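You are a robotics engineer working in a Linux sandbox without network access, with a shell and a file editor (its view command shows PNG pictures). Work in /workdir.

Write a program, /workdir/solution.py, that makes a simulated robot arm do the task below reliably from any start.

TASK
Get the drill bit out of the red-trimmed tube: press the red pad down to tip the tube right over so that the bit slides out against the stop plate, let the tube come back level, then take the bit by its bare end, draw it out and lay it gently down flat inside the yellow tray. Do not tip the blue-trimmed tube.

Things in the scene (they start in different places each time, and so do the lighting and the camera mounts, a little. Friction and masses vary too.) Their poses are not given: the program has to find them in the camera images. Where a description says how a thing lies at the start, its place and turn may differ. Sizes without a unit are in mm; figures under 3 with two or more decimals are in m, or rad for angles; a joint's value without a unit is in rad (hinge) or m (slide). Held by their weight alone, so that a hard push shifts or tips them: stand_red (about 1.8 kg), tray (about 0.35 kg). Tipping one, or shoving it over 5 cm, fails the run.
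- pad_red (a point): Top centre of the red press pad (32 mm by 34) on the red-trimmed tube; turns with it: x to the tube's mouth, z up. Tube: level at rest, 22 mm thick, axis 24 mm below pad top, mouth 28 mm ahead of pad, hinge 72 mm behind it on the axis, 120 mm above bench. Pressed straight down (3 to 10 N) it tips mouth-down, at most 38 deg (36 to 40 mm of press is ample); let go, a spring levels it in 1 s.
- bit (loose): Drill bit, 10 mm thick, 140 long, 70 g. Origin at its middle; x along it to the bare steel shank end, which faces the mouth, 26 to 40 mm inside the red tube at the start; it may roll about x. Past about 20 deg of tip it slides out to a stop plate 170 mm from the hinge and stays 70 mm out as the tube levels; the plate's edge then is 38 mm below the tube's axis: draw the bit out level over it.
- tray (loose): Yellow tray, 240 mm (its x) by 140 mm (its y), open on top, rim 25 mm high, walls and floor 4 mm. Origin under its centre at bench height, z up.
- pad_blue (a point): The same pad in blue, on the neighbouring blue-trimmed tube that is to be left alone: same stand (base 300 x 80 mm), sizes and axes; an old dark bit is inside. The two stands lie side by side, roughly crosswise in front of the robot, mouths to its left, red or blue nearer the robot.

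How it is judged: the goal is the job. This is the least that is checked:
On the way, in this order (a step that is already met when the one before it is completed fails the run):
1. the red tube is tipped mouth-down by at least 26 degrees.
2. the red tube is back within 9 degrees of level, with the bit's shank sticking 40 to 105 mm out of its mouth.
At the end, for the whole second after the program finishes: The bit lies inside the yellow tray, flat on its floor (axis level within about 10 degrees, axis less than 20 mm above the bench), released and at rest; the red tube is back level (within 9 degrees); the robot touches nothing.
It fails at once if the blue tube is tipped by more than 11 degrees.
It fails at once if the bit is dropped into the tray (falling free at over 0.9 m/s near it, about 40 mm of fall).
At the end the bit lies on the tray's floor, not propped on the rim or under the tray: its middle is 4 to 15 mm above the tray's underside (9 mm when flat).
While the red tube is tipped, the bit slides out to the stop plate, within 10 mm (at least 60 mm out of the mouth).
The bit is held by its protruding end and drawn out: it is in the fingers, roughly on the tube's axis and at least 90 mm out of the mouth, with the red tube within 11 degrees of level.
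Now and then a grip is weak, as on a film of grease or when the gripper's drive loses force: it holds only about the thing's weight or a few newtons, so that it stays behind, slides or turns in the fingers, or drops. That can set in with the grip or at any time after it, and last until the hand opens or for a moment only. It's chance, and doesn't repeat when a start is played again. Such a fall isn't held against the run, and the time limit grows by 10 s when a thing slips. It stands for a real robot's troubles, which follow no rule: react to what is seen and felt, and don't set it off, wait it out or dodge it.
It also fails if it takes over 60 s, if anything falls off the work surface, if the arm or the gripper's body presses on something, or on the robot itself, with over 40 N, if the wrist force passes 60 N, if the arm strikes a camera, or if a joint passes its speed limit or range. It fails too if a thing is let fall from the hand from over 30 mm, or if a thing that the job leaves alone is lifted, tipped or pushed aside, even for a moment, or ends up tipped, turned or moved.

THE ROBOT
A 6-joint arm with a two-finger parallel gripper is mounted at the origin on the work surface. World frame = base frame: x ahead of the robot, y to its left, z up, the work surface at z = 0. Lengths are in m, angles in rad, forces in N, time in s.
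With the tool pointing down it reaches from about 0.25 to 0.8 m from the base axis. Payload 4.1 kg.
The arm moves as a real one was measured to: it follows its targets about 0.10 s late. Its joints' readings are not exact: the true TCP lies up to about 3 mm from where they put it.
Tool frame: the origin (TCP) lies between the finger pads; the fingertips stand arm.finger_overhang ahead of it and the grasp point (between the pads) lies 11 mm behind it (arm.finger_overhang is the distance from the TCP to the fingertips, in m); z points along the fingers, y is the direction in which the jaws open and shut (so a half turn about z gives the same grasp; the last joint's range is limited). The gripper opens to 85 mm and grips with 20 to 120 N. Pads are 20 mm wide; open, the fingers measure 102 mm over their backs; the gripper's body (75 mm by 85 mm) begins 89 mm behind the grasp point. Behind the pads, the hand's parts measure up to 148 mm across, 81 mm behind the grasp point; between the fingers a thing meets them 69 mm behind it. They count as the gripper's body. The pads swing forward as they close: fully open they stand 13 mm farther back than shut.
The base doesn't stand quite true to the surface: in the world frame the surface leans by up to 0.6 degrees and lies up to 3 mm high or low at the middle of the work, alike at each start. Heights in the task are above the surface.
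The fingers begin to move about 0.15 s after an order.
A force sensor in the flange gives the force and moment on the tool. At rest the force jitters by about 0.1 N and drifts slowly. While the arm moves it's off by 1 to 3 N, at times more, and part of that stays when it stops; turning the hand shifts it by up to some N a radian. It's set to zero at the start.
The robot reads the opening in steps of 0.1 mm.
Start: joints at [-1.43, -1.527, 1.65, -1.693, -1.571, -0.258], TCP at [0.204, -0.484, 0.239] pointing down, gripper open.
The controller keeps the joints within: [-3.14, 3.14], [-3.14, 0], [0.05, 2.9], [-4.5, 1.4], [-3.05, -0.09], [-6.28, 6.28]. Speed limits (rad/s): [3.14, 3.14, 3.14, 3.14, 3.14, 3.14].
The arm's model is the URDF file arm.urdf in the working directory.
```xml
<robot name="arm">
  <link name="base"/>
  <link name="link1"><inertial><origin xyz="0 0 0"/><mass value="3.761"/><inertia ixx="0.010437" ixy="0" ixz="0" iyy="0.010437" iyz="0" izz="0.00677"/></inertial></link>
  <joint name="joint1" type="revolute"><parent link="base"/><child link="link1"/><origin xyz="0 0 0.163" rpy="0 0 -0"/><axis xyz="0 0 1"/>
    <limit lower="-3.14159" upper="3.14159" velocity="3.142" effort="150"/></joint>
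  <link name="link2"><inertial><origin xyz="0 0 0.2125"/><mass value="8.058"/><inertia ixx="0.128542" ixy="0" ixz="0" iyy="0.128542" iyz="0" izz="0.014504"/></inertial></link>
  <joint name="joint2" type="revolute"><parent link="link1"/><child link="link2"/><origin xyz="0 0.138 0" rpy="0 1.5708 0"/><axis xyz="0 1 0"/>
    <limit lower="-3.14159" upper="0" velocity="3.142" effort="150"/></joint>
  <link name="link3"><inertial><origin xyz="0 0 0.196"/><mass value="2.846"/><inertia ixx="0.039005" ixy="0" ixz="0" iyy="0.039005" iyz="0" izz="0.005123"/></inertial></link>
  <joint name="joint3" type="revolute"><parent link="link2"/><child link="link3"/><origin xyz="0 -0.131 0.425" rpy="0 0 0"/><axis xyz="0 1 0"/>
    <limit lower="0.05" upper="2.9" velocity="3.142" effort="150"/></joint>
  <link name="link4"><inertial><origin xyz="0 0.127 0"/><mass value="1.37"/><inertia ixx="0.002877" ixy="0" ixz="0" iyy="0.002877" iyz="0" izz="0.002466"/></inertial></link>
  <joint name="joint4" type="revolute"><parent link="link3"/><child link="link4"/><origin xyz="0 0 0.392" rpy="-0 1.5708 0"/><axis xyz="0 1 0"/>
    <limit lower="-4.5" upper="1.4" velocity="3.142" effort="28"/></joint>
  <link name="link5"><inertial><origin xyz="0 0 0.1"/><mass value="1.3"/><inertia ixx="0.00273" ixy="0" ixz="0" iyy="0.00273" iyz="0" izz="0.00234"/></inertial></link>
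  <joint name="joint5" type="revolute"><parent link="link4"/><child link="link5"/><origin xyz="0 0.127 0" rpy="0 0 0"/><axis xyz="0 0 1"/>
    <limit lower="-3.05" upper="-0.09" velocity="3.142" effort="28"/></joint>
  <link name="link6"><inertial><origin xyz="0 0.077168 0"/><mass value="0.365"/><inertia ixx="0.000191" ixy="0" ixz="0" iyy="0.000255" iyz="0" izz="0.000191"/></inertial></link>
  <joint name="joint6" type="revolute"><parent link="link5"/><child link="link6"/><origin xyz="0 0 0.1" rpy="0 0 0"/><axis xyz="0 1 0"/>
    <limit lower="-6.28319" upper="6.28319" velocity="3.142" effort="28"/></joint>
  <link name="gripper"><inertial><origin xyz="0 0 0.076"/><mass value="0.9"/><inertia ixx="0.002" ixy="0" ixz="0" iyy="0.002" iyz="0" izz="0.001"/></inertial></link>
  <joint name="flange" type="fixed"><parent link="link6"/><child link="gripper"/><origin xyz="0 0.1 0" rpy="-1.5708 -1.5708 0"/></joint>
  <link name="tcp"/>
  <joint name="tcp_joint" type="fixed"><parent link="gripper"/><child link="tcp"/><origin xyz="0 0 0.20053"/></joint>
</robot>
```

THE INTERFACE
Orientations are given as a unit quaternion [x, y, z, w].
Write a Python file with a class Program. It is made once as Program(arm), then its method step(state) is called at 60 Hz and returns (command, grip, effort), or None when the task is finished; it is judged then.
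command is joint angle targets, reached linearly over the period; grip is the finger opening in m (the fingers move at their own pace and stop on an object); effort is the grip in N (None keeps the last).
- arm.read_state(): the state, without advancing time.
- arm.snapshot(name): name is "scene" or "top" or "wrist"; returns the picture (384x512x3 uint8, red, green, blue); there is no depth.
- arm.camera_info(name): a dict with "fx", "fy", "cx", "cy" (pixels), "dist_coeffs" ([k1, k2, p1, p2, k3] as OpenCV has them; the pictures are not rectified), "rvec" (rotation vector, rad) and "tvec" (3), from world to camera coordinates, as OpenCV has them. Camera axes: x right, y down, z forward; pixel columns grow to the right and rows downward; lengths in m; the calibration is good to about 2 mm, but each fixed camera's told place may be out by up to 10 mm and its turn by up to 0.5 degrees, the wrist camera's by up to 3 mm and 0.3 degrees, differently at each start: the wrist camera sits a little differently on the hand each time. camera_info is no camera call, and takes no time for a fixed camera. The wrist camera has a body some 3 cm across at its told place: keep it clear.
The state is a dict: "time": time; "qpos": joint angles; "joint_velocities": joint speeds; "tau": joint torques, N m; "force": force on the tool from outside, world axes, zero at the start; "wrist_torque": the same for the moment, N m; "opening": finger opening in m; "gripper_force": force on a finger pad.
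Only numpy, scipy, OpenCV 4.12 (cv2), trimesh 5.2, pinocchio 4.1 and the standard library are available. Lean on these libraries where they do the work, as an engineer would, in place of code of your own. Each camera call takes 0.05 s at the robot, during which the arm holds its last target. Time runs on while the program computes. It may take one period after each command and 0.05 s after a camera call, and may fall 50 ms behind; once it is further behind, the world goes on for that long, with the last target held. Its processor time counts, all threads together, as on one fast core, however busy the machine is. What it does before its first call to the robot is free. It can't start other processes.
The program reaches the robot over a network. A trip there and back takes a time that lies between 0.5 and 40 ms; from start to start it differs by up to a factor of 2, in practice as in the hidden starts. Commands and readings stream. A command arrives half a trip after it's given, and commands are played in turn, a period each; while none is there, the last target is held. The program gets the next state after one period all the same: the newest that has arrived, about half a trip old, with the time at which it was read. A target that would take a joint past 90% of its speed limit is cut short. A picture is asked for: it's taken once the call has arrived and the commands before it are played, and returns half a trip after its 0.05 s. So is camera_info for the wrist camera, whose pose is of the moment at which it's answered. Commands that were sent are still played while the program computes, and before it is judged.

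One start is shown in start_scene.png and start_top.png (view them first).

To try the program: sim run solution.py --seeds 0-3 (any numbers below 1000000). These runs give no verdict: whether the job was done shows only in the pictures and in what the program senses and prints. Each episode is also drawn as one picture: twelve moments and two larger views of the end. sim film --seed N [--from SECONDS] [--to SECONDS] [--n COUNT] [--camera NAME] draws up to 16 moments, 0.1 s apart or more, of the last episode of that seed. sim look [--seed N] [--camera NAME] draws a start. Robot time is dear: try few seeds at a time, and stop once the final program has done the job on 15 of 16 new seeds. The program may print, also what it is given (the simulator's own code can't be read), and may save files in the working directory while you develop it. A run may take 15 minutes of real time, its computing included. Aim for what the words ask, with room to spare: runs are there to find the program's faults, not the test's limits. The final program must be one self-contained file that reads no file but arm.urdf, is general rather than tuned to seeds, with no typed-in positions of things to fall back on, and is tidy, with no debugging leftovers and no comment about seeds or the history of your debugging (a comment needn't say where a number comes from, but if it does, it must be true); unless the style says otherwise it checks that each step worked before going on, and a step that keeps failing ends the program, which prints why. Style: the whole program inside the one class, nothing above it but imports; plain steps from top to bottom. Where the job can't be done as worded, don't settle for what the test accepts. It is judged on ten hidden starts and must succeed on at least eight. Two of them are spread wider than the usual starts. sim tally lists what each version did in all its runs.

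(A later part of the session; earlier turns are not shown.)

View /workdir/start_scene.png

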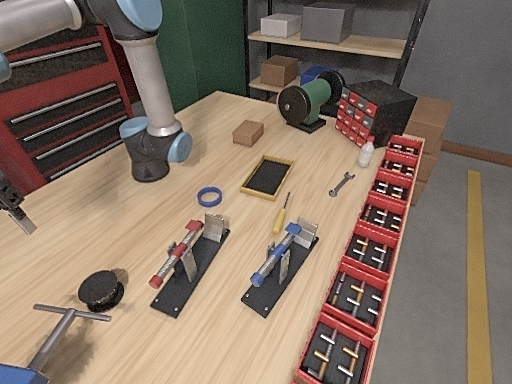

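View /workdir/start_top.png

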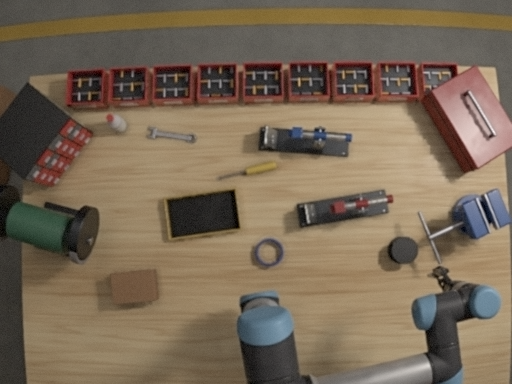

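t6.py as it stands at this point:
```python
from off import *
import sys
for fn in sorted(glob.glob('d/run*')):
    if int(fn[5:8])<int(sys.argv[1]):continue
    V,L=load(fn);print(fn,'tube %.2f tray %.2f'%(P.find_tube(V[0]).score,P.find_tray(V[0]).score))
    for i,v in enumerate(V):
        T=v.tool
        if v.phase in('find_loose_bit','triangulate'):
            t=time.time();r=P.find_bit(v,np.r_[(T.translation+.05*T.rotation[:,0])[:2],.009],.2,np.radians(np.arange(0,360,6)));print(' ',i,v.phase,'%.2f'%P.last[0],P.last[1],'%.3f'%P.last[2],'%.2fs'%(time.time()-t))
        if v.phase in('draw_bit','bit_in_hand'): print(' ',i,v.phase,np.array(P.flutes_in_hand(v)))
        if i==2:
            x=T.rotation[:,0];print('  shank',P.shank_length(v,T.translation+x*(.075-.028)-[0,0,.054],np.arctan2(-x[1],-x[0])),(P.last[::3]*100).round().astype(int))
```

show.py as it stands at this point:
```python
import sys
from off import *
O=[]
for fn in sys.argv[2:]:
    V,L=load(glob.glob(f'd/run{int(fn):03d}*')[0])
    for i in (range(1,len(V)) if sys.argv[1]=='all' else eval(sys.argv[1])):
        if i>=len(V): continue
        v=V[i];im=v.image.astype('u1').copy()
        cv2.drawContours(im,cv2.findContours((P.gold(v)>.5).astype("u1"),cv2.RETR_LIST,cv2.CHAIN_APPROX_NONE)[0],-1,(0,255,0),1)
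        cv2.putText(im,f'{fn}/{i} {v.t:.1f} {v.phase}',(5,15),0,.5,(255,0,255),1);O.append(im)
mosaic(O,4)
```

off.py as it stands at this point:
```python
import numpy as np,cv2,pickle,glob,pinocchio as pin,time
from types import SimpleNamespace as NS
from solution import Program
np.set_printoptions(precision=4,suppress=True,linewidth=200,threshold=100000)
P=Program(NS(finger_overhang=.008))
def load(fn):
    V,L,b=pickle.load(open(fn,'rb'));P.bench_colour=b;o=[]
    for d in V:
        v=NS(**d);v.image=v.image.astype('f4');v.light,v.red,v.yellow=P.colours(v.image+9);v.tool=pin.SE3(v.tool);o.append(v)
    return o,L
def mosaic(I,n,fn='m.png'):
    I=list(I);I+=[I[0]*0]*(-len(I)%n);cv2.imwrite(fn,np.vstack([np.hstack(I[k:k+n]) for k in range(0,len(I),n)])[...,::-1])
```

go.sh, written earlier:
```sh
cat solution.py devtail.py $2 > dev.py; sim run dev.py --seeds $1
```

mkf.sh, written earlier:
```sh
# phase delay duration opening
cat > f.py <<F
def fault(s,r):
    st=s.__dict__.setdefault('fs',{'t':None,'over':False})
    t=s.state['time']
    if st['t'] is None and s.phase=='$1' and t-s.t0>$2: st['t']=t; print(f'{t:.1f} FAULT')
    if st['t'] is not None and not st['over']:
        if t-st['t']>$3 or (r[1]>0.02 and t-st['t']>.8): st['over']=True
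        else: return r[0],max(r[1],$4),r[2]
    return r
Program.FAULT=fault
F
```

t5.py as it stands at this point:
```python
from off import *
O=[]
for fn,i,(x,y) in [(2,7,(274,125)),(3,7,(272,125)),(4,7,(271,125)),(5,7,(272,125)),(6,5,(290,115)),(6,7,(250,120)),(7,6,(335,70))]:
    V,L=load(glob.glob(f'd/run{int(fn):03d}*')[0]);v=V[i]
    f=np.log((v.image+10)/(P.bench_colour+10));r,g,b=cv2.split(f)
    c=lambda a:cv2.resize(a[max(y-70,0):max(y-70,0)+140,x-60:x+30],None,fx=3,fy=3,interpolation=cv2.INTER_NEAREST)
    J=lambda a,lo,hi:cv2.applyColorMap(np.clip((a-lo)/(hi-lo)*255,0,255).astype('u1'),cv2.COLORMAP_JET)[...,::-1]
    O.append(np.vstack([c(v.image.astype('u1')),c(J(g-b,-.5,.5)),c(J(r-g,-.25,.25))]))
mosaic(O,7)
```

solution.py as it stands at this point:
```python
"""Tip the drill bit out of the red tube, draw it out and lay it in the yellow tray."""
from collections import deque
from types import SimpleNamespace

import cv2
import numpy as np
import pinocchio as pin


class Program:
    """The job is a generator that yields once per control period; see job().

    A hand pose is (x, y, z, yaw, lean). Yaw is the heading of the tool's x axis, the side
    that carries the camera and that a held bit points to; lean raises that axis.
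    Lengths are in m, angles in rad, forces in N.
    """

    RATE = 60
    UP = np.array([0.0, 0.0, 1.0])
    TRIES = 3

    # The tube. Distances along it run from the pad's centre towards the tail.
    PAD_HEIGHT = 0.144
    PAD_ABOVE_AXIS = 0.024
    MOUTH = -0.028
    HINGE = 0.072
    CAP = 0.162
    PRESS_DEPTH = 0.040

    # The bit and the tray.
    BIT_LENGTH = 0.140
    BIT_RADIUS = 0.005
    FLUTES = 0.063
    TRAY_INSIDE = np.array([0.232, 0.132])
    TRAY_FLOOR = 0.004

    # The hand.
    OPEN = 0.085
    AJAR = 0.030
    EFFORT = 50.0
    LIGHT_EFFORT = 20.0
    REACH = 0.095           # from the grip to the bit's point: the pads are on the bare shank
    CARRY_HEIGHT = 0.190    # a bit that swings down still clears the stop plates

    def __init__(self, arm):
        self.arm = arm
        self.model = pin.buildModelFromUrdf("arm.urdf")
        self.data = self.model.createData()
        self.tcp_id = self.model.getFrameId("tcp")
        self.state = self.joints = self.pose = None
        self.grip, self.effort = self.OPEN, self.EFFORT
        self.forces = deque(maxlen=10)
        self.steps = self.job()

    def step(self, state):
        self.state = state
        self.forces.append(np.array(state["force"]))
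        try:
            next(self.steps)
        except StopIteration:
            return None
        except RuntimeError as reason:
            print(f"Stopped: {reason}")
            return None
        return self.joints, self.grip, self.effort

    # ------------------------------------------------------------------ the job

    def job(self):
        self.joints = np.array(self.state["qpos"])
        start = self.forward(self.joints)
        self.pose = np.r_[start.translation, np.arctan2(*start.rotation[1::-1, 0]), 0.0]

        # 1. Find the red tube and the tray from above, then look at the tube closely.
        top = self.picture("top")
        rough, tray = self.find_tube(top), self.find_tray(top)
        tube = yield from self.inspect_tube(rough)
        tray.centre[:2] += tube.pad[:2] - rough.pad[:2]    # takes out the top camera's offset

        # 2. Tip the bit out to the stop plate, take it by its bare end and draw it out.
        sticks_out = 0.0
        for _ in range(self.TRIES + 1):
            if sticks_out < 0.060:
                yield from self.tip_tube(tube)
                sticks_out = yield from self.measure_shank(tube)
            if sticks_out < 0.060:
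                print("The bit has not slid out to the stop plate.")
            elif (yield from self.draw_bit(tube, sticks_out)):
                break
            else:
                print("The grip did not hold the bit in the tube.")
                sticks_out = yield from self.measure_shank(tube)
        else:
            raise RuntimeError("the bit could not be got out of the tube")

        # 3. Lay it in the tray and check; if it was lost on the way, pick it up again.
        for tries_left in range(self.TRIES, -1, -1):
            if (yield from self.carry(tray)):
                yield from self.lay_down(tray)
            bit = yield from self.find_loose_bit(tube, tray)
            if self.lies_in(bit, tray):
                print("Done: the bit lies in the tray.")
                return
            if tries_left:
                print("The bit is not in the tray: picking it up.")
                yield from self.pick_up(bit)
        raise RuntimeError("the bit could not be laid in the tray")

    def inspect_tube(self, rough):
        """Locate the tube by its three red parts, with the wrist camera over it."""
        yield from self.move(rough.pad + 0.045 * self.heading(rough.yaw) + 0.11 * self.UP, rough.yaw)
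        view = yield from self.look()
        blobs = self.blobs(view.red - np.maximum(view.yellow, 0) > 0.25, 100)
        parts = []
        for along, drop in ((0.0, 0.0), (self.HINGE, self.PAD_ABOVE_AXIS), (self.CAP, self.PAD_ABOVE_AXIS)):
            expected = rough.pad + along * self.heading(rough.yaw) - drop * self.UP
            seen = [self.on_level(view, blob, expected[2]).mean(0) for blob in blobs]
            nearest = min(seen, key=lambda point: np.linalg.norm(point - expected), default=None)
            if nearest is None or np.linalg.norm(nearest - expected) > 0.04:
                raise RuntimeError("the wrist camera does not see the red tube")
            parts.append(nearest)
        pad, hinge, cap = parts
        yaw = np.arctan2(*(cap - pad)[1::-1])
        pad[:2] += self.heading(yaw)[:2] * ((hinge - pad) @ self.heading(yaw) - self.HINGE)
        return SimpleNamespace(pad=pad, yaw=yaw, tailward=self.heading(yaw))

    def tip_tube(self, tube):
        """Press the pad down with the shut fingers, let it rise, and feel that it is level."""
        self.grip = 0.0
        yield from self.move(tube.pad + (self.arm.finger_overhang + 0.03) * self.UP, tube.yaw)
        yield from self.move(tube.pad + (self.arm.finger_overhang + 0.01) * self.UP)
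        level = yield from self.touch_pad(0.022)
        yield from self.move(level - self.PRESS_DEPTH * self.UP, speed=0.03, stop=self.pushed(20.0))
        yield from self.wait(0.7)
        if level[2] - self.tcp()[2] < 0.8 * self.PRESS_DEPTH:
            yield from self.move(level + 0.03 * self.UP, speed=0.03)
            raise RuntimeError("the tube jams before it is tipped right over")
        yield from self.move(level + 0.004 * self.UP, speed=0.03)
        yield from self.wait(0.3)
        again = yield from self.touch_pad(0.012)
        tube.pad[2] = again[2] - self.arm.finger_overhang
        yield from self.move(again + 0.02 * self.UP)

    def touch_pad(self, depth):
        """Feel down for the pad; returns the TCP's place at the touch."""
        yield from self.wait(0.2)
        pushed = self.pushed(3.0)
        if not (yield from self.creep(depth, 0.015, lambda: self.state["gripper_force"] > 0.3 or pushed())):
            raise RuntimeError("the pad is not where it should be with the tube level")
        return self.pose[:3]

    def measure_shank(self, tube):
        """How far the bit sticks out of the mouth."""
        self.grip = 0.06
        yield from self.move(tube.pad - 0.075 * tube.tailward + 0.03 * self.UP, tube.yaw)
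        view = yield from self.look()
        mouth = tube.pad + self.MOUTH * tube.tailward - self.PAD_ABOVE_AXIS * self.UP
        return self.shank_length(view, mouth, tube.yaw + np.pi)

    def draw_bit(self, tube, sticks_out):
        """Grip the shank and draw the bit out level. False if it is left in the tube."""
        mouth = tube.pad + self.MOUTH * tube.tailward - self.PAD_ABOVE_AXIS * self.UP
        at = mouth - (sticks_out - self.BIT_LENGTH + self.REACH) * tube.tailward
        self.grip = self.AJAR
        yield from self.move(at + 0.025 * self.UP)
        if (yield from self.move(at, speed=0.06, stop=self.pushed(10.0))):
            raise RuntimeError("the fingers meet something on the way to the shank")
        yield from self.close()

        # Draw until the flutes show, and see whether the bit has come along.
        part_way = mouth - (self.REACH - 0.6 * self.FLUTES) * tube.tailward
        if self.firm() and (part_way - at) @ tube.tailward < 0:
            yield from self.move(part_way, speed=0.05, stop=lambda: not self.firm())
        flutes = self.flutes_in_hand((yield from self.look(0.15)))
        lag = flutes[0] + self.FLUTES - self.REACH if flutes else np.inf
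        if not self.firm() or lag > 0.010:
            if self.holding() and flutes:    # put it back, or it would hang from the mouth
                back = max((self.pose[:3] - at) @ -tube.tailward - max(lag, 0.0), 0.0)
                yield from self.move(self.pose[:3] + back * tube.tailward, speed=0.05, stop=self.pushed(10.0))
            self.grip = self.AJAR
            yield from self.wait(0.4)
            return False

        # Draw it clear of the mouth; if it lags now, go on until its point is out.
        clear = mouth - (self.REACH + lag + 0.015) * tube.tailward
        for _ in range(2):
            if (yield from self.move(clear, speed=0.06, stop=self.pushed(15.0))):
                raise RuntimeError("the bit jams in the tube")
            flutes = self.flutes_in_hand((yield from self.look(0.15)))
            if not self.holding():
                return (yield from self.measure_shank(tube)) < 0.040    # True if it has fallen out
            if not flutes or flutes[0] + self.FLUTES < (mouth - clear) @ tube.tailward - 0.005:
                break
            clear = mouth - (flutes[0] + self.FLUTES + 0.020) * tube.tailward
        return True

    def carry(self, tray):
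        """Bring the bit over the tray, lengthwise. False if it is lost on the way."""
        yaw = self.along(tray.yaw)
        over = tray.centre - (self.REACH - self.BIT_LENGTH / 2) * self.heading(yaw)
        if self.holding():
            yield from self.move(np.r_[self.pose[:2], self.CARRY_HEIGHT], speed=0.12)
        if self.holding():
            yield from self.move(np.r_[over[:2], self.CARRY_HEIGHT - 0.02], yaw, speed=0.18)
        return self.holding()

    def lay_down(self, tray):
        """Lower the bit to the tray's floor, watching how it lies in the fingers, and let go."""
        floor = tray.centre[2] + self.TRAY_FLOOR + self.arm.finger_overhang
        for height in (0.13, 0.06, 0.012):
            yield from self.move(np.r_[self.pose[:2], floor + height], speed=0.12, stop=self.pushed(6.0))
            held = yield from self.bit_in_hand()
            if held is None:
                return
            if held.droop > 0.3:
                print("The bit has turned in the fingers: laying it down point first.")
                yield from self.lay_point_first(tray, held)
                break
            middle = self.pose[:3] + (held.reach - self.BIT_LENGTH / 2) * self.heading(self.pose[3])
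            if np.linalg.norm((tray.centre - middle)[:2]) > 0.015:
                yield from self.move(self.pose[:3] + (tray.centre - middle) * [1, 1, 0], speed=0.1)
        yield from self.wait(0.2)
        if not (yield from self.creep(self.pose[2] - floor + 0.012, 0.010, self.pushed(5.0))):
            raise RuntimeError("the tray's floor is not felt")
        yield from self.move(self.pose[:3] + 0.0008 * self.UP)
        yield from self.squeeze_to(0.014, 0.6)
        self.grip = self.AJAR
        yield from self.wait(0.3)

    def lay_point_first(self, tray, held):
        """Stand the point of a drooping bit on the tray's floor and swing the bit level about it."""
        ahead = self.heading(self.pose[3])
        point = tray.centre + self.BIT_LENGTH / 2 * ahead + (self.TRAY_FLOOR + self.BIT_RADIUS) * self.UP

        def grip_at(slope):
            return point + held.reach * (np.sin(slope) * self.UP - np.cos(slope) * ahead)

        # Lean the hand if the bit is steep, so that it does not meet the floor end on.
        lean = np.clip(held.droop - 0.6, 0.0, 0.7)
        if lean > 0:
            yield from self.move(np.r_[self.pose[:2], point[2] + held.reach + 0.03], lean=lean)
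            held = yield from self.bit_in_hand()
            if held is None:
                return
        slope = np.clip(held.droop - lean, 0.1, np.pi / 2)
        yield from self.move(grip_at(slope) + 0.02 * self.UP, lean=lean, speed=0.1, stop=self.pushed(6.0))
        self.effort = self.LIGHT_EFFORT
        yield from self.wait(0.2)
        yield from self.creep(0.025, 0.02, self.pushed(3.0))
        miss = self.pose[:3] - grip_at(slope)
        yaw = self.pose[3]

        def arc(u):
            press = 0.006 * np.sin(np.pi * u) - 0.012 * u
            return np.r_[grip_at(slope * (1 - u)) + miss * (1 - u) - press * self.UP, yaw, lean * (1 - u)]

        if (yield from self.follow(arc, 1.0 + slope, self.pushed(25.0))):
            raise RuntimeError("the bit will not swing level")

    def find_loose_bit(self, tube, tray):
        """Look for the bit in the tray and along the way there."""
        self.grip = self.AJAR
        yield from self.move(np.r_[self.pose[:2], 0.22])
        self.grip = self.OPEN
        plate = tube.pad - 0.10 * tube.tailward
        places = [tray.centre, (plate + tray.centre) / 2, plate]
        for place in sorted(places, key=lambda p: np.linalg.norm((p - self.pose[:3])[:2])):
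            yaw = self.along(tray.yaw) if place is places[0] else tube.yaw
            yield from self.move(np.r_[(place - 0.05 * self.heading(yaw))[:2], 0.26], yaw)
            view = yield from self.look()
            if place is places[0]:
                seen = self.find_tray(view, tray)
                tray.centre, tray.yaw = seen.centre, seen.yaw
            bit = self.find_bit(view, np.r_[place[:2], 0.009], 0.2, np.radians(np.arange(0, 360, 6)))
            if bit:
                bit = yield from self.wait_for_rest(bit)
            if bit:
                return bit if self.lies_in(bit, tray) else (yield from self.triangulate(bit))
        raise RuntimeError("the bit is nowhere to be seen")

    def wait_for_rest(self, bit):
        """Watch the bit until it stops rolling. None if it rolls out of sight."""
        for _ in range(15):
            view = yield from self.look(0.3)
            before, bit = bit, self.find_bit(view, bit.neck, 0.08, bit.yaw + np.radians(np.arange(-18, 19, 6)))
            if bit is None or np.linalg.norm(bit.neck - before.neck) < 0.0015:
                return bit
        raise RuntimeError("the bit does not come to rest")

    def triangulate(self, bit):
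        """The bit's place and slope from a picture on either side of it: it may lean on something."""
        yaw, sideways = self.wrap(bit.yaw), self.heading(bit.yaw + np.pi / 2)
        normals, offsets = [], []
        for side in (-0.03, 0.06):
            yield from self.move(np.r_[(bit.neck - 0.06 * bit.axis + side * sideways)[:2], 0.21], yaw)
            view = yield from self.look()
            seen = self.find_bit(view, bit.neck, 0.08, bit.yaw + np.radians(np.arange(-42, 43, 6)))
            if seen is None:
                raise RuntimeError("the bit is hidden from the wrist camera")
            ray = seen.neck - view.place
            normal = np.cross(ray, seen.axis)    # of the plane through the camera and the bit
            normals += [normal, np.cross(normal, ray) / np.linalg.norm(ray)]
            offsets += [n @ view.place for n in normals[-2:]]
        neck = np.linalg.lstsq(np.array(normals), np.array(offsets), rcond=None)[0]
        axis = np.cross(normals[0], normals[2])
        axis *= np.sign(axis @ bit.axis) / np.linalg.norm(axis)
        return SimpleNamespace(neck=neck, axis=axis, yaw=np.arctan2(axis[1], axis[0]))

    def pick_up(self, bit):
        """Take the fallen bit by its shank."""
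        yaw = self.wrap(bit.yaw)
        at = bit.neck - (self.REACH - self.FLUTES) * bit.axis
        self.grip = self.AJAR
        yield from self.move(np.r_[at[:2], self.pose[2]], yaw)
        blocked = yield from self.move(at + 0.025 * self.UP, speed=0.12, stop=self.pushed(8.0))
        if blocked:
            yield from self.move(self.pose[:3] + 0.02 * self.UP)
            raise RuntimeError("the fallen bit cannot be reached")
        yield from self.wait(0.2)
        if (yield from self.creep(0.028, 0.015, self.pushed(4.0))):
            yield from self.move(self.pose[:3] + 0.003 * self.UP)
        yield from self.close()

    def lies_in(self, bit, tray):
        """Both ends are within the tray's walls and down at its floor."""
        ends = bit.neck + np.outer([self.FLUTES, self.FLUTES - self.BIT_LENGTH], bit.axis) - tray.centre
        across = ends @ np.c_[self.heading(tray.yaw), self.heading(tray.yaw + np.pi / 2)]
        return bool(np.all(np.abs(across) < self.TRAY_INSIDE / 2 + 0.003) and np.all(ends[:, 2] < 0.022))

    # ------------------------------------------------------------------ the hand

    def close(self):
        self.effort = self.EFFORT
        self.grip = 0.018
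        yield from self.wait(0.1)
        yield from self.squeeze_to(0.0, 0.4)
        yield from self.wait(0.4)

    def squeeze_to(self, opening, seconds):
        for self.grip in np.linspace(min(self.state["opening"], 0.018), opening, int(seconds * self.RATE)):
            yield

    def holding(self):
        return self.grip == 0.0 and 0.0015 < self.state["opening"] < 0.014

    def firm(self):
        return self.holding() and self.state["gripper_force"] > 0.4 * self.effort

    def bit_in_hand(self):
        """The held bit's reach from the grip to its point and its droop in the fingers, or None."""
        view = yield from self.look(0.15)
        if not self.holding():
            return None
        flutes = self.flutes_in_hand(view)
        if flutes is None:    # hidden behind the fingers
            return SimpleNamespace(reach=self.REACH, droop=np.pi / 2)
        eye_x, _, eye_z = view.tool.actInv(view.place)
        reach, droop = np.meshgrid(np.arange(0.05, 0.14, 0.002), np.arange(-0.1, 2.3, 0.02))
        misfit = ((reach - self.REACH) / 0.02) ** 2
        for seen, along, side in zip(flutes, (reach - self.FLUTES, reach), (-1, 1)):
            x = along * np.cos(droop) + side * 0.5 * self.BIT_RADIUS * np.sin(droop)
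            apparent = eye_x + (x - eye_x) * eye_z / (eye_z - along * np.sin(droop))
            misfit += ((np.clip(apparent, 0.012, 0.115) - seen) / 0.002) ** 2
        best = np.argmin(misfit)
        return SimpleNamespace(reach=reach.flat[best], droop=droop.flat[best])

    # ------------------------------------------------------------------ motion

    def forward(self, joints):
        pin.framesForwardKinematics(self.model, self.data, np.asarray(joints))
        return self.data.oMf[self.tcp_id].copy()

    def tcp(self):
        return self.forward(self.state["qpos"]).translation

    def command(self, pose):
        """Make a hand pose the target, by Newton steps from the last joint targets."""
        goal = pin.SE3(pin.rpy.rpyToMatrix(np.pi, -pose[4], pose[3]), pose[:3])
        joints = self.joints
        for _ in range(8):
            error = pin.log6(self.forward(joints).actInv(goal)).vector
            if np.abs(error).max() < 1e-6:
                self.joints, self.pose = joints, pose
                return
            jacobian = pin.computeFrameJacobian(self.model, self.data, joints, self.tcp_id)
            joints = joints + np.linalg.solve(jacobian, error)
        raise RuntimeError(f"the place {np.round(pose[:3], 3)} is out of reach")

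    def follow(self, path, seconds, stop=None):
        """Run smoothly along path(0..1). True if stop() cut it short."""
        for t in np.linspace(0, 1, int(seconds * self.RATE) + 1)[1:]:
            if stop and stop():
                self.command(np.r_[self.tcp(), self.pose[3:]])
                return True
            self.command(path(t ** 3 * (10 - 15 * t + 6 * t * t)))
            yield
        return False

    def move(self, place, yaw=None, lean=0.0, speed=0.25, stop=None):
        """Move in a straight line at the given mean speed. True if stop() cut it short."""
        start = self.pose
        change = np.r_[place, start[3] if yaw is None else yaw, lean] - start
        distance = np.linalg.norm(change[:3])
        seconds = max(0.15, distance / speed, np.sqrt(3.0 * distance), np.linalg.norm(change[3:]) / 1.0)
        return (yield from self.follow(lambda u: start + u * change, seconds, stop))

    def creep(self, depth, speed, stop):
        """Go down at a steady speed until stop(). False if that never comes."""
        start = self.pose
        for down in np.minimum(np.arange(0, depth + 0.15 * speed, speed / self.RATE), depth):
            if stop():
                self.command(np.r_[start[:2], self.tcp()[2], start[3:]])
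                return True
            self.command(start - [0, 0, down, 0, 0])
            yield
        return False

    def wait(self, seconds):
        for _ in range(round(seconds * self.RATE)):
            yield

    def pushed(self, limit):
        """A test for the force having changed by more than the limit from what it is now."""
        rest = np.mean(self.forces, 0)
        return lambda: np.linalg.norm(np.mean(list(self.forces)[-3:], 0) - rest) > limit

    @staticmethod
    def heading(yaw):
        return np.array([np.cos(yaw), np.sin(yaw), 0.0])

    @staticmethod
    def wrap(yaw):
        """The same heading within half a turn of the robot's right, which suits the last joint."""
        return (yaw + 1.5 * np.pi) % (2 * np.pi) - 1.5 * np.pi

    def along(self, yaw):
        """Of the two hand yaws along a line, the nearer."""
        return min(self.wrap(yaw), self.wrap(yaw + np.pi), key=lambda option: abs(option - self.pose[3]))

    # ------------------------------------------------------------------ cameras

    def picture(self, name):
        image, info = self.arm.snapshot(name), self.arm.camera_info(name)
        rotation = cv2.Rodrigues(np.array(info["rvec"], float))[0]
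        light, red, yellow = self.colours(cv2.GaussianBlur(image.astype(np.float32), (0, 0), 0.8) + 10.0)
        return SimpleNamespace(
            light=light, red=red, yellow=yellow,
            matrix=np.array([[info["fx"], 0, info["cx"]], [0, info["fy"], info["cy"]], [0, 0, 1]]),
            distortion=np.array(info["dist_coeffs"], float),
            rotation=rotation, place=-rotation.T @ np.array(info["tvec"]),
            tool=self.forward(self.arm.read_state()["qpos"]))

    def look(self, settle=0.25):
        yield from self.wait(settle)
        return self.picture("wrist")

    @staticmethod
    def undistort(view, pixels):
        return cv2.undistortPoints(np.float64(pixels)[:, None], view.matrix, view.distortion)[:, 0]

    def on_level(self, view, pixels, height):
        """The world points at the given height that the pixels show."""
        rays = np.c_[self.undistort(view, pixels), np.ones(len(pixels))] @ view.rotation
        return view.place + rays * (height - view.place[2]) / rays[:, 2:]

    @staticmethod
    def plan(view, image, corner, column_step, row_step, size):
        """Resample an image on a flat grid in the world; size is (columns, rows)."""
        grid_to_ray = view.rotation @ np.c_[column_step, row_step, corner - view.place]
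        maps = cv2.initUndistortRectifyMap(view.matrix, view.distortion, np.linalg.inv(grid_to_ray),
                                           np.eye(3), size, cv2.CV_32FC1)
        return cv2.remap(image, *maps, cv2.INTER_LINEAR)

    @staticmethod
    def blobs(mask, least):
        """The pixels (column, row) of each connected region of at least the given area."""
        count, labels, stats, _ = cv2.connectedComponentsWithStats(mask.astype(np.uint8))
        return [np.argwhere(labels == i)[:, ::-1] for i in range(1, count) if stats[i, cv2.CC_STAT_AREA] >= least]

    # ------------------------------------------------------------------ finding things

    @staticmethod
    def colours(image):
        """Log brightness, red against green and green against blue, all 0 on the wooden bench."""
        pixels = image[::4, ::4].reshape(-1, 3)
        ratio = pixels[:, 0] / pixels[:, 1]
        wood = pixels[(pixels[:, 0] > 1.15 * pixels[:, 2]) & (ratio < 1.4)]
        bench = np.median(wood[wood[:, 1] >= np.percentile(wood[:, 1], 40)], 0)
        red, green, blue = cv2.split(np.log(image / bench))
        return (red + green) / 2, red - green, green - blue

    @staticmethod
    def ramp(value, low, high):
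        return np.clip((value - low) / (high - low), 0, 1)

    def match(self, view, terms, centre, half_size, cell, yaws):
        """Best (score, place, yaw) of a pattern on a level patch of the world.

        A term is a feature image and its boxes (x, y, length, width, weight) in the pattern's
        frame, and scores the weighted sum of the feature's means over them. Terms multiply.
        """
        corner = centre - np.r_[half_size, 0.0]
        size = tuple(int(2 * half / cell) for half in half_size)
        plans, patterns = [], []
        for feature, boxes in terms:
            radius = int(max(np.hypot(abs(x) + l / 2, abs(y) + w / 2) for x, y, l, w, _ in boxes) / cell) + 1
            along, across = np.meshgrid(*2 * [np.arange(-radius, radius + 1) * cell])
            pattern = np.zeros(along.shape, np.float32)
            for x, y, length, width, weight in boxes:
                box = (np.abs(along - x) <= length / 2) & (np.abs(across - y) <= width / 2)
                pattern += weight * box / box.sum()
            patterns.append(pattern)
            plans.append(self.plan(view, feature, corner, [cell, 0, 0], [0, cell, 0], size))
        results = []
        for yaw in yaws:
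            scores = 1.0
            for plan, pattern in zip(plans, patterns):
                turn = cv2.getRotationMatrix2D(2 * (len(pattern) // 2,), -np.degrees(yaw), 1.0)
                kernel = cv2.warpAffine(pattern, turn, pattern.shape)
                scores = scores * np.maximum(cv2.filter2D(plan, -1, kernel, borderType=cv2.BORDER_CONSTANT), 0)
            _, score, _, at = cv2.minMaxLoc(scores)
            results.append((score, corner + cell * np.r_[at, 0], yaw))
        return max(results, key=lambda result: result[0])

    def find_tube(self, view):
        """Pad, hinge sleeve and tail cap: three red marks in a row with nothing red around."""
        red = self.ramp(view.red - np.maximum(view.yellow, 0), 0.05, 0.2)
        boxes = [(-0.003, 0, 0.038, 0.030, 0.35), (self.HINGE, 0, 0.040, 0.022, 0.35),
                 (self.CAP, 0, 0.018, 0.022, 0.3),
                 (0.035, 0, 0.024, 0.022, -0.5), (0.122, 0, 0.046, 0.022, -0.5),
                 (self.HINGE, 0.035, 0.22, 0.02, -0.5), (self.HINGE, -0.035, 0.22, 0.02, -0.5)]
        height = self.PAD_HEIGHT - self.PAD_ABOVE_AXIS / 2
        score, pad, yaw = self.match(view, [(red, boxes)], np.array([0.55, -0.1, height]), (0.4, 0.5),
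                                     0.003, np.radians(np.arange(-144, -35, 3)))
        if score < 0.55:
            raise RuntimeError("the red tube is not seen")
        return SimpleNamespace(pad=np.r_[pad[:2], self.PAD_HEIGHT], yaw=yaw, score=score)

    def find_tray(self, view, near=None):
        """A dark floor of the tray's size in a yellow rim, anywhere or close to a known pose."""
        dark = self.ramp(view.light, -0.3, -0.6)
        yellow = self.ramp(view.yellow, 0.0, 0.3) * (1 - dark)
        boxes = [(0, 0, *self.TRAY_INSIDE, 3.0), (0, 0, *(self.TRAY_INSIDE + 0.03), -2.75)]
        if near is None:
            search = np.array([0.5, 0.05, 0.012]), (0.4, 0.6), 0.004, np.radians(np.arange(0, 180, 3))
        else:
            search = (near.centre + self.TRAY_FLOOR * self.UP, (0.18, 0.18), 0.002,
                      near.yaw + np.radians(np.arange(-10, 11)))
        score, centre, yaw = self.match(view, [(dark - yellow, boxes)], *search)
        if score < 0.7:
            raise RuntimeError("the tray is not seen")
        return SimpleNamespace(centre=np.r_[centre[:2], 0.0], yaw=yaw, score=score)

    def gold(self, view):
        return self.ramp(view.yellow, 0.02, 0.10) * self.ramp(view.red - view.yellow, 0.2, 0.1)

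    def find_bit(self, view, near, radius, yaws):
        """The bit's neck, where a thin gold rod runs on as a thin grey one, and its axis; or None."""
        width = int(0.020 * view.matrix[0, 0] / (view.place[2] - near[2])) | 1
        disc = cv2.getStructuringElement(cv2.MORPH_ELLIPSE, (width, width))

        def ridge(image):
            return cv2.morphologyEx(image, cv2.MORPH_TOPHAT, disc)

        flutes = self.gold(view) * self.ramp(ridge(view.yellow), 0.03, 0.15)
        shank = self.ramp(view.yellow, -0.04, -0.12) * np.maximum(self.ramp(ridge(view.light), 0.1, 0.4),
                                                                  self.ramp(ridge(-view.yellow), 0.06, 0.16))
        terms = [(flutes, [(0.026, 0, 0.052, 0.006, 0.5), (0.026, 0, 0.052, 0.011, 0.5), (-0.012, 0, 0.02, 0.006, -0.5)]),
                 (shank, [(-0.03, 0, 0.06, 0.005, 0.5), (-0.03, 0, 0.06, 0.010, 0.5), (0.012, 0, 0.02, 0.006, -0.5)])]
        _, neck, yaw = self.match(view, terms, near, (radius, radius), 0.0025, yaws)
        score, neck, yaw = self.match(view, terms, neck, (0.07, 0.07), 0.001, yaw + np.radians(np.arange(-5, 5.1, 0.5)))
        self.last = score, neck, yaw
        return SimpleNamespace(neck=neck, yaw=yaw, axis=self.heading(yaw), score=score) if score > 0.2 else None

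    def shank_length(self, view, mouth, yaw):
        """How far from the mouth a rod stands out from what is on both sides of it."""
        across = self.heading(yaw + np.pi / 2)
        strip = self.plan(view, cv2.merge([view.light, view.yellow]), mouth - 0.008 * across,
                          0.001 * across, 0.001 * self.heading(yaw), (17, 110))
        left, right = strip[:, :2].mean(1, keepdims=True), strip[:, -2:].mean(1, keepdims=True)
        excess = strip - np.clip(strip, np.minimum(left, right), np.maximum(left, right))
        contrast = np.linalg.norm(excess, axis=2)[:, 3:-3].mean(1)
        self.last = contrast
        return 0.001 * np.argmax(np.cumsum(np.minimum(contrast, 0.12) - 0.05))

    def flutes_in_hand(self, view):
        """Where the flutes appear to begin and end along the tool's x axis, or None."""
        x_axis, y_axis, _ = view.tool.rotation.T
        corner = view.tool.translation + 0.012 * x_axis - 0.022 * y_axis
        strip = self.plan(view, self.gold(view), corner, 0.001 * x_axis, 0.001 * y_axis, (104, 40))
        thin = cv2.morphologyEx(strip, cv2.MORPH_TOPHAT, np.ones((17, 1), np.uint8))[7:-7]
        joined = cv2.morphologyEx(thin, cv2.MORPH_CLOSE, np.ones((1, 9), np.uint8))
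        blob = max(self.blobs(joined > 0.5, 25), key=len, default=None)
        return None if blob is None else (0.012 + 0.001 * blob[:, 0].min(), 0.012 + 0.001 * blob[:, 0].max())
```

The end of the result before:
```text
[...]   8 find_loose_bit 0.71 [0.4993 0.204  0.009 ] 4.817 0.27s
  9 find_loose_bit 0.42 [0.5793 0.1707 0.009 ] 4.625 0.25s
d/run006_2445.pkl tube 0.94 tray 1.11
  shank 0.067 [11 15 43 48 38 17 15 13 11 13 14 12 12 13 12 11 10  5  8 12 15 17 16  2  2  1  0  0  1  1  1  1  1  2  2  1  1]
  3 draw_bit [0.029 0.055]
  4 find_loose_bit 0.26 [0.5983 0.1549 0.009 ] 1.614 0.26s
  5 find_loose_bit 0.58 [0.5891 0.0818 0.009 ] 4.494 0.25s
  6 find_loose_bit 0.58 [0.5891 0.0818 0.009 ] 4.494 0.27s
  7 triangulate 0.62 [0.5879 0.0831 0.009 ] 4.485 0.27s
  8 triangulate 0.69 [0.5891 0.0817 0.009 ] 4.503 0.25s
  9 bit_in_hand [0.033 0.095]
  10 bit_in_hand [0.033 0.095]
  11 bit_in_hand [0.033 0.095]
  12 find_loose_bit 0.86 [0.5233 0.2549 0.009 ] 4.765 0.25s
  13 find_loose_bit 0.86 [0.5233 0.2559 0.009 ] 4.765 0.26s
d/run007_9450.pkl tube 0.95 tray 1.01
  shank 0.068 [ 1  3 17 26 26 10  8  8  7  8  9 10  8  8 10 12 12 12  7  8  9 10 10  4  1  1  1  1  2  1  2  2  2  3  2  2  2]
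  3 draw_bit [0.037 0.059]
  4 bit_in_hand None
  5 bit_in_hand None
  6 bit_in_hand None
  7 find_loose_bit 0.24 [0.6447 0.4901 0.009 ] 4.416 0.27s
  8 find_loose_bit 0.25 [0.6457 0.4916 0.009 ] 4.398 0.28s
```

```bash
cd /workdir; sed -i 's/contrast = np.linalg.norm(excess, axis=2)\[:, 3:-3\].mean(1)/contrast = np.linalg.norm(excess * [1, 2], axis=2)[:, 3:-3].max(1)/; s/np.minimum(contrast, 0.12) - 0.05/np.minimum(contrast, 0.2) - 0.09/' solution.py; python t6.py 0 | grep shank; python show.py '[2,7,9]' 5 7 3
```

View /workdir/m.png

```text
  shank 0.069 [19 59 74 74 60 17 15 11 17 29 30 29 30 37 36 32 32 28 31 36 39 40 43 18  3  3  2  2  2  3  2  1  2  2  2  3  3]
  shank 0.069 [18 30 38 37 31 12 14 12 10 12  9 11 16 26 31 32 29 13 18 37 41 41 40 15  3  3  2  4  4  4  3  2  1  2  3  6  6]
  shank 0.068 [67 74 73 67 69 69 66 66 63 66 63 58 53 50 52 52 48 43 32 25 27 28 21  5  3  3  4  3  4  4  4  3  3  2  3  3  4]
  shank 0.068 [10  4  9 10 12  8 10 15 15 22 25 27 26 22 21 19 19 14 22 25 28 29 26  7  5  5  5  5  3  2  3  3  2  2  5  5  5]
  shank 0.068 [26 38 79 86 74 45 40 32 34 36 36 34 32 31 30 30 30 16 26 38 41 44 30  6  3  2  1  3  3  4  4  3  4  4  4  4  3]
  shank 0.069 [ 6 12 36 56 54 27 25 22 19 22 26 29 24 24 25 28 30 33 17 26 29 30 30 14  4  4  5  5  6  6  5  6  7  8  7  8  7]
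```

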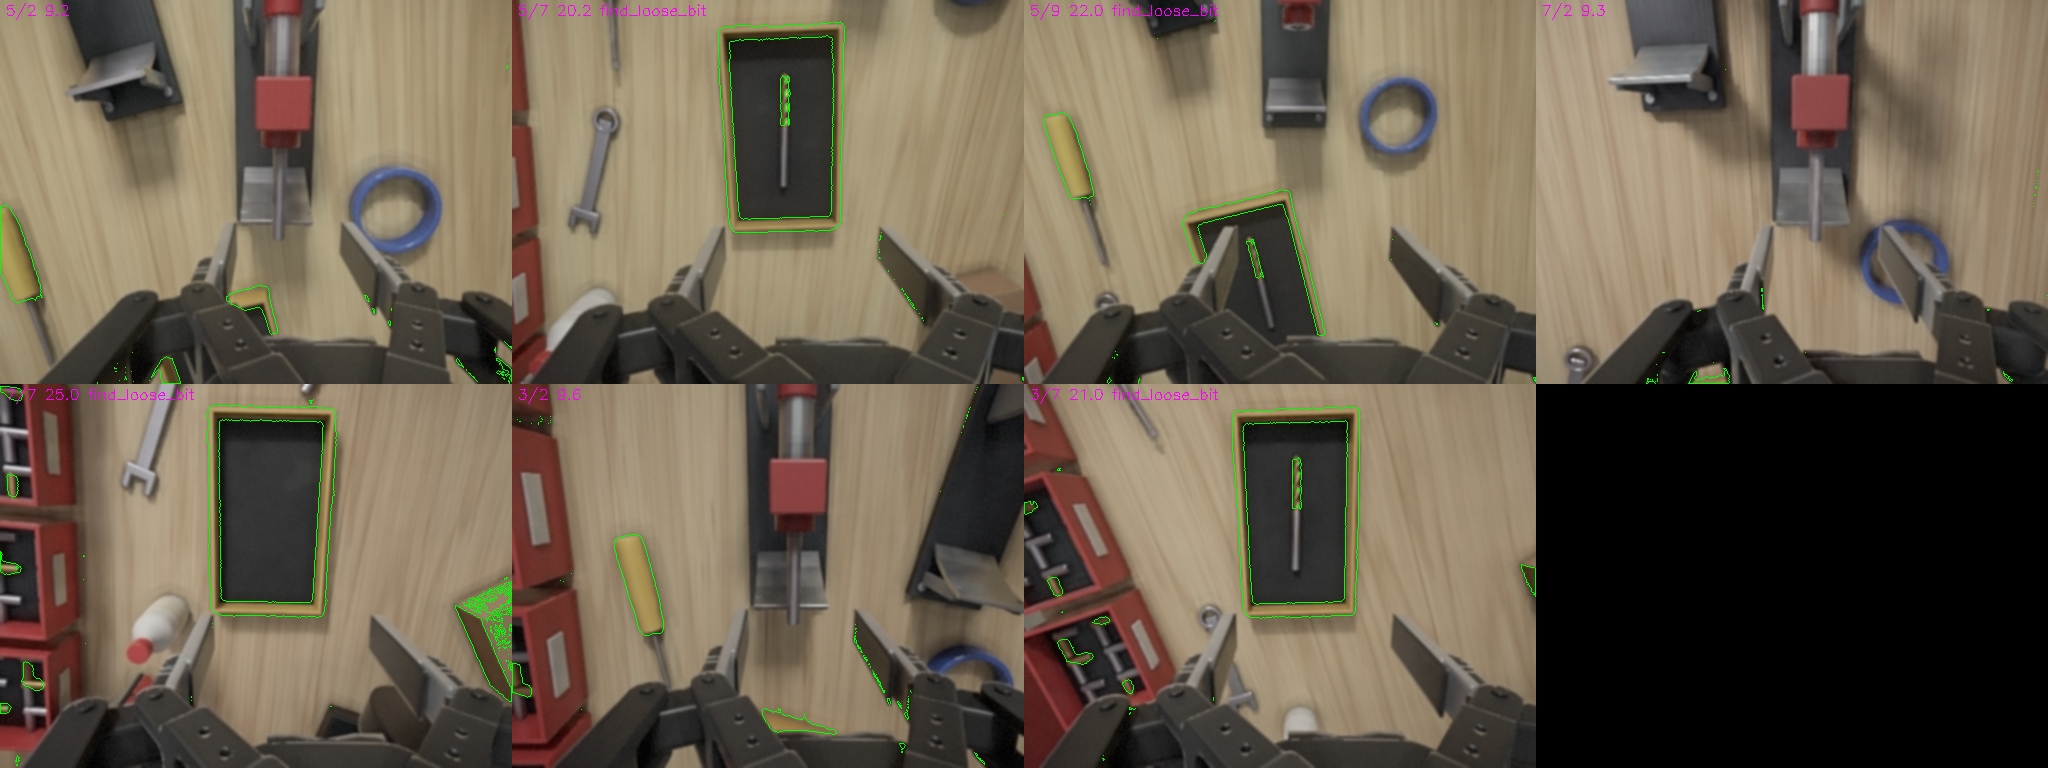

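```bash
cd /workdir; python - <<'E'
s=open('solution.py').read()
s=s.replace("np.minimum(contrast, 0.2) - 0.09","np.minimum(contrast, 0.22) - 0.1")
s=s.replace('''        flutes = self.gold(view) * self.ramp(ridge(view.yellow), 0.03, 0.15)
''','''        twisted = np.sqrt(np.abs(cv2.cornerMinEigenVal(view.light, width // 2 | 1)))    # unlike the tray's rim
        self.tw = twisted
        flutes = self.gold(view) * self.ramp(ridge(view.yellow), 0.03, 0.15) * self.ramp(twisted, 0.012, 0.035)
''')
open('solution.py','w').write(s)
E
python t6.py 0 | grep -E "find_l|triang|pkl"; cat > t7.py <<'E'
from off import *
O=[]
for fn,i in [(4,7),(5,9),(6,5),(7,7)]:
    V,L=load(glob.glob(f'd/run{int(fn):03d}*')[0]);v=V[i];P.find_bit(v,np.r_[v.tool.translation[:2],.009],.1,[0])
    O.append(cv2.applyColorMap(np.clip(P.tw/.1*255,0,255).astype('u1'),cv2.COLORMAP_JET)[...,::-1])
mosaic(O,2)
E
python t7.py
```

View /workdir/m.png

```text
d/run002_8192.pkl tube 0.98 tray 1.01
  7 find_loose_bit 0.83 [0.4815 0.1345 0.009 ] 4.608 0.24s
  8 find_loose_bit 0.82 [0.4815 0.1355 0.009 ] 4.608 0.25s
d/run003_2946.pkl tube 0.98 tray 1.04
  7 find_loose_bit 0.81 [0.5873 0.206  0.009 ] 4.390 0.24s
  8 find_loose_bit 0.81 [0.5873 0.206  0.009 ] 4.390 0.24s
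d/run004_3004.pkl tube 0.90 tray 1.09
  7 find_loose_bit 0.73 [0.6361 0.1411 0.009 ] 4.538 0.25s
  8 find_loose_bit 0.77 [0.6348 0.1436 0.009 ] 4.547 0.26s
  9 find_loose_bit 0.01 [0.7964 0.03   0.009 ] 3.473 0.27s
  10 find_loose_bit 0.01 [0.7965 0.0301 0.009 ] 3.482 0.25s
  11 find_loose_bit 0.01 [0.7965 0.03   0.009 ] 3.482 0.25s
d/run005_3667.pkl tube 0.97 tray 1.03
  7 find_loose_bit 0.72 [0.5013 0.2044 0.009 ] 4.826 0.26s
  8 find_loose_bit 0.71 [0.4993 0.204  0.009 ] 4.817 0.24s
  9 find_loose_bit 0.20 [0.5083 0.1722 0.009 ] 2.077 0.27s
d/run006_2445.pkl tube 0.94 tray 1.11
  4 find_loose_bit 0.12 [0.5963 0.1459 0.009 ] 1.710 0.26s
  5 find_loose_bit 0.58 [0.5891 0.0818 0.009 ] 4.494 0.25s
  6 find_loose_bit 0.58 [0.5891 0.0818 0.009 ] 4.494 0.26s
  7 triangulate 0.62 [0.5879 0.0831 0.009 ] 4.485 0.26s
  8 triangulate 0.69 [0.5891 0.0817 0.009 ] 4.503 0.26s
  12 find_loose_bit 0.86 [0.5233 0.2549 0.009 ] 4.765 0.24s
  13 find_loose_bit 0.86 [0.5233 0.2559 0.009 ] 4.765 0.25s
d/run007_9450.pkl tube 0.95 tray 1.01
  7 find_loose_bit 0.18 [0.6442 0.5016 0.009 ] 4.259 0.23s
  8 find_loose_bit 0.18 [0.6452 0.5021 0.009 ] 4.276 0.23s
```

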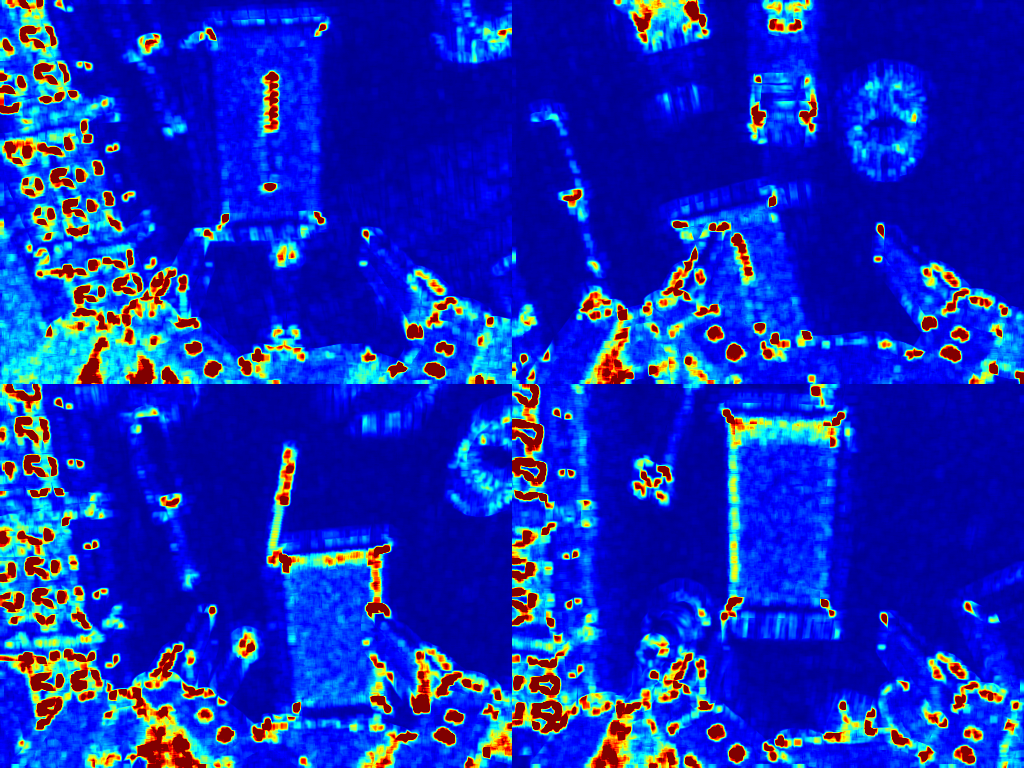

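```bash
cd /workdir; python - <<'E'
s=open('solution.py').read()
s=s.replace("self.ramp(twisted, 0.012, 0.035)","self.ramp(twisted, 0.02, 0.05)").replace("        self.tw = twisted\n","").replace("if score > 0.2 else","if score > 0.25 else")
s=s.replace('''                yield from self.tip_tube(tube)
                sticks_out = yield from self.measure_shank(tube)
''','''                yield from self.tip_tube(tube)
                sticks_out = min((yield from self.measure_shank(tube)), self.STOP_PLATE)
''').replace("    PRESS_DEPTH = 0.040\n","    PRESS_DEPTH = 0.040\n    STOP_PLATE = 0.070      # how far out of the mouth it lets the bit slide\n")
s=s.replace("np.linalg.norm(change[3:]) / 1.0)","abs(change[3]) + 1.6 * abs(change[4]))")
s=s.replace("FLUTES = 0.063","FLUTES = 0.064")
open('solution.py','w').write(s)
E
python t6.py 0 | grep -E "find_l|triang"|cut -c1-26|tr '\n' ' '
sed -i 's/if t-st\[.t.\]>\$3 or/st["z"]=st.get("z",0)+1 if s.state["gripper_force"]==0 else 0\n        if st["z"]>12 or t-st["t"]>$3 or/' mkf.sh
sh mkf.sh draw_bit 2.7 30 0.0096; sh go.sh 7 f.py; sh mkf.sh carry 0.9 30 0.0095; sh go.sh 8 f.py;  sh mkf.sh draw_bit 2.0 30 0.0097; sh go.sh 9 f.py
```

```text
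  7 find_loose_bit 0.82 [0   8 find_loose_bit 0.81 [0   7 find_loose_bit 0.81 [0   8 find_loose_bit 0.80 [0   7 find_loose_bit 0.72 [0   8 find_loose_bit 0.75 [0   9 find_loose_bit 0.03 [0   10 find_loose_bit 0.02 [   11 find_loose_bit 0.02 [   7 find_loose_bit 0.72 [0   8 find_loose_bit 0.71 [0   9 find_loose_bit 0.20 [0   4 find_loose_bit 0.10 [0   5 find_loose_bit 0.58 [0   6 find_loose_bit 0.58 [0   7 triangulate 0.62 [0.58   8 triangulate 0.67 [0.58   12 find_loose_bit 0.86 [   13 find_loose_bit 0.86 [   7 find_loose_bit 0.17 [0   8 find_loose_bit 0.17 [0 seed 7: ran (27.46 s, 0.77 s of it while the program computed)
  peaks (forces smoothed over 0.04 s; joint_speed as a share of its limit): {'wrist_N': 12.87, 'joint_speed': 0.45}
  printed:
    0.0 find_tube pad=[0.546, -0.171, 0.144] yaw=-1.6232 score=0.9746
    0.0 find_tray centre=[0.56, 0.338, 0.0] yaw=1.4137 score=1.0252
    2.4 inspect_tube pad=[0.55, -0.1689, 0.144] yaw=-1.634 
    4.2 touch_pad [0.55, -0.1689, 0.1512] 
    8.6 touch_pad [0.55, -0.1689, 0.1512] 
    9.5 shank_length 0.068
    11.2 close None open=0.0048 gf=51 dF=[0.2 0.4 1.3]
    12.1 flutes_in_hand [0.03, 0.056]
    13.1 FAULT
    13.2 flutes_in_hand [0.03, 0.094]
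    13.2 draw_bit True open=0.0048 gf=51 dF=[ 0.2  0.1 -0.4]
    16.0 carry True open=0.0096 gf=3 dF=[0.2 0.1 0. ]
    16.4 flutes_in_hand [0.021, 0.05]
    16.4 bit_in_hand reach=0.102 droop=1.2 
    The bit has turned in the fingers: laying it down point first.
    17.6 flutes_in_hand [0.012, 0.035]
    17.6 bit_in_hand reach=0.094 droop=1.42 
    23.9 lay_down None z=0.0135
    25.3 find_tray centre=[0.562, 0.3441, 0.0] yaw=1.4137 score=1.2109
    25.3 find_bit neck=[0.565, 0.3361, 0.009] yaw=4.5553 axis=[-0.1564, -0.9877, 0.0] score=0.8482
    26.0 find_bit neck=[0.565, 0.3351, 0.009] yaw=4.5553 axis=[-0.1564, -0.9877, 0.0] score=0.8443
    26.0 find_loose_bit neck=[0.565, 0.3351, 0.009] yaw=4.5553 axis=[-0.1564, -0.9877, 0.0] score=0.8443 
    Done: the bit lies in the tray.
    d/run008_2896.pkl
seed 7 drawn, picture: /workdir/pics/film_9_7.png
1 run
seed 8: ran (23.11 s, 0.78 s of it while the program computed)
  peaks (forces smoothed over 0.04 s; joint_speed as a share of its limit): {'wrist_N': 14.58, 'joint_speed': 0.44}
  printed:
    0.0 find_tube pad=[0.36, -0.246, 0.144] yaw=-1.4661 score=0.9753
    0.0 find_tray centre=[0.444, 0.242, 0.0] yaw=1.4137 score=1.0595
    1.7 inspect_tube pad=[0.3612, -0.2395, 0.144] yaw=-1.451 
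    3.4 touch_pad [0.3612, -0.2395, 0.1527] 
    7.8 touch_pad [0.3612, -0.2395, 0.1527] 
    8.7 shank_length 0.069
    10.4 close None open=0.0048 gf=51 dF=[ 0.1 -0.1  1.4]
    11.2 flutes_in_hand [0.031, 0.056]
    12.3 flutes_in_hand [0.031, 0.094]
    12.3 draw_bit True open=0.0048 gf=51 dF=[ 0.1  0.4 -0.8]
    13.2 FAULT
    15.1 carry True open=0.0096 gf=4 dF=[-0.8  1.   0.2]
    15.6 flutes_in_hand [0.031, 0.095]
    15.6 bit_in_hand reach=0.096 droop=0.06 
    16.4 flutes_in_hand [0.031, 0.094]
    16.4 bit_in_hand reach=0.094 droop=0.02 
    17.0 flutes_in_hand [0.031, 0.094]
    17.0 bit_in_hand reach=0.094 droop=0.02 
    19.5 lay_down None z=0.0143
    20.9 find_tray centre=[0.4472, 0.2505, 0.0] yaw=1.4312 score=1.2145
    20.9 find_bit neck=[0.4452, 0.2415, 0.009] yaw=4.5466 axis=[-0.165, -0.9863, 0.0] score=0.8729
    21.6 find_bit neck=[0.4452, 0.2415, 0.009] yaw=4.5466 axis=[-0.165, -0.9863, 0.0] score=0.8809
    21.6 find_loose_bit neck=[0.4452, 0.2415, 0.009] yaw=4.5466 axis=[-0.165, -0.9863, 0.0] score=0.8809 
    Done: the bit lies in the tray.
    d/run009_5484.pkl
seed 8 drawn, picture: /workdir/pics/film_10_8.png
1 run
seed 9: ran (27.4 s, 0.76 s of it while the program computed)
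  peaks (forces smoothed over 0.04 s; joint_speed as a share of its limit): {'wrist_N': 12.26, 'joint_speed': 0.39}
  printed:
    0.0 find_tube pad=[0.612, -0.075, 0.144] yaw=-1.5184 score=0.9827
    0.0 find_tray centre=[0.62, 0.282, 0.0] yaw=1.4137 score=1.0852
    2.8 inspect_tube pad=[0.603, -0.0793, 0.144] yaw=-1.483 
    4.7 touch_pad [0.603, -0.0793, 0.151] 
    9.1 touch_pad [0.603, -0.0793, 0.151] 
    10.0 shank_length 0.068
    11.7 close None open=0.0048 gf=51 dF=[0.1 0.5 1.2]
    12.5 flutes_in_hand [0.03, 0.055]
    12.8 FAULT
    13.6 flutes_in_hand [0.032, 0.077]
    13.6 draw_bit True open=0.0097 gf=2 dF=[-0.3 -0.3 -0.7]
    15.7 carry True open=0.0097 gf=2 dF=[-0.3  0.7 -0. ]
    16.1 flutes_in_hand [0.012, 0.032]
    16.1 bit_in_hand reach=0.096 droop=1.48 
    The bit has turned in the fingers: laying it down point first.
    17.4 flutes_in_hand [0.012, 0.024]
    17.4 bit_in_hand reach=0.092 droop=1.6 
    23.8 lay_down None z=0.0129
    25.2 find_tray centre=[0.609, 0.2737, 0.0] yaw=1.4486 score=1.1578
    25.2 find_bit neck=[0.6095, 0.2687, 0.009] yaw=4.564 axis=[-0.1478, -0.989, 0.0] score=0.7406
    25.9 find_bit neck=[0.6095, 0.2687, 0.009] yaw=4.564 axis=[-0.1478, -0.989, 0.0] score=0.7367
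    25.9 find_loose_bit neck=[0.6095, 0.2687, 0.009] yaw=4.564 axis=[-0.1478, -0.989, 0.0] score=0.7367 
    Done: the bit lies in the tray.
    d/run010_9340.pkl
seed 9 drawn, picture: /workdir/pics/film_11_9.png
1 run
```

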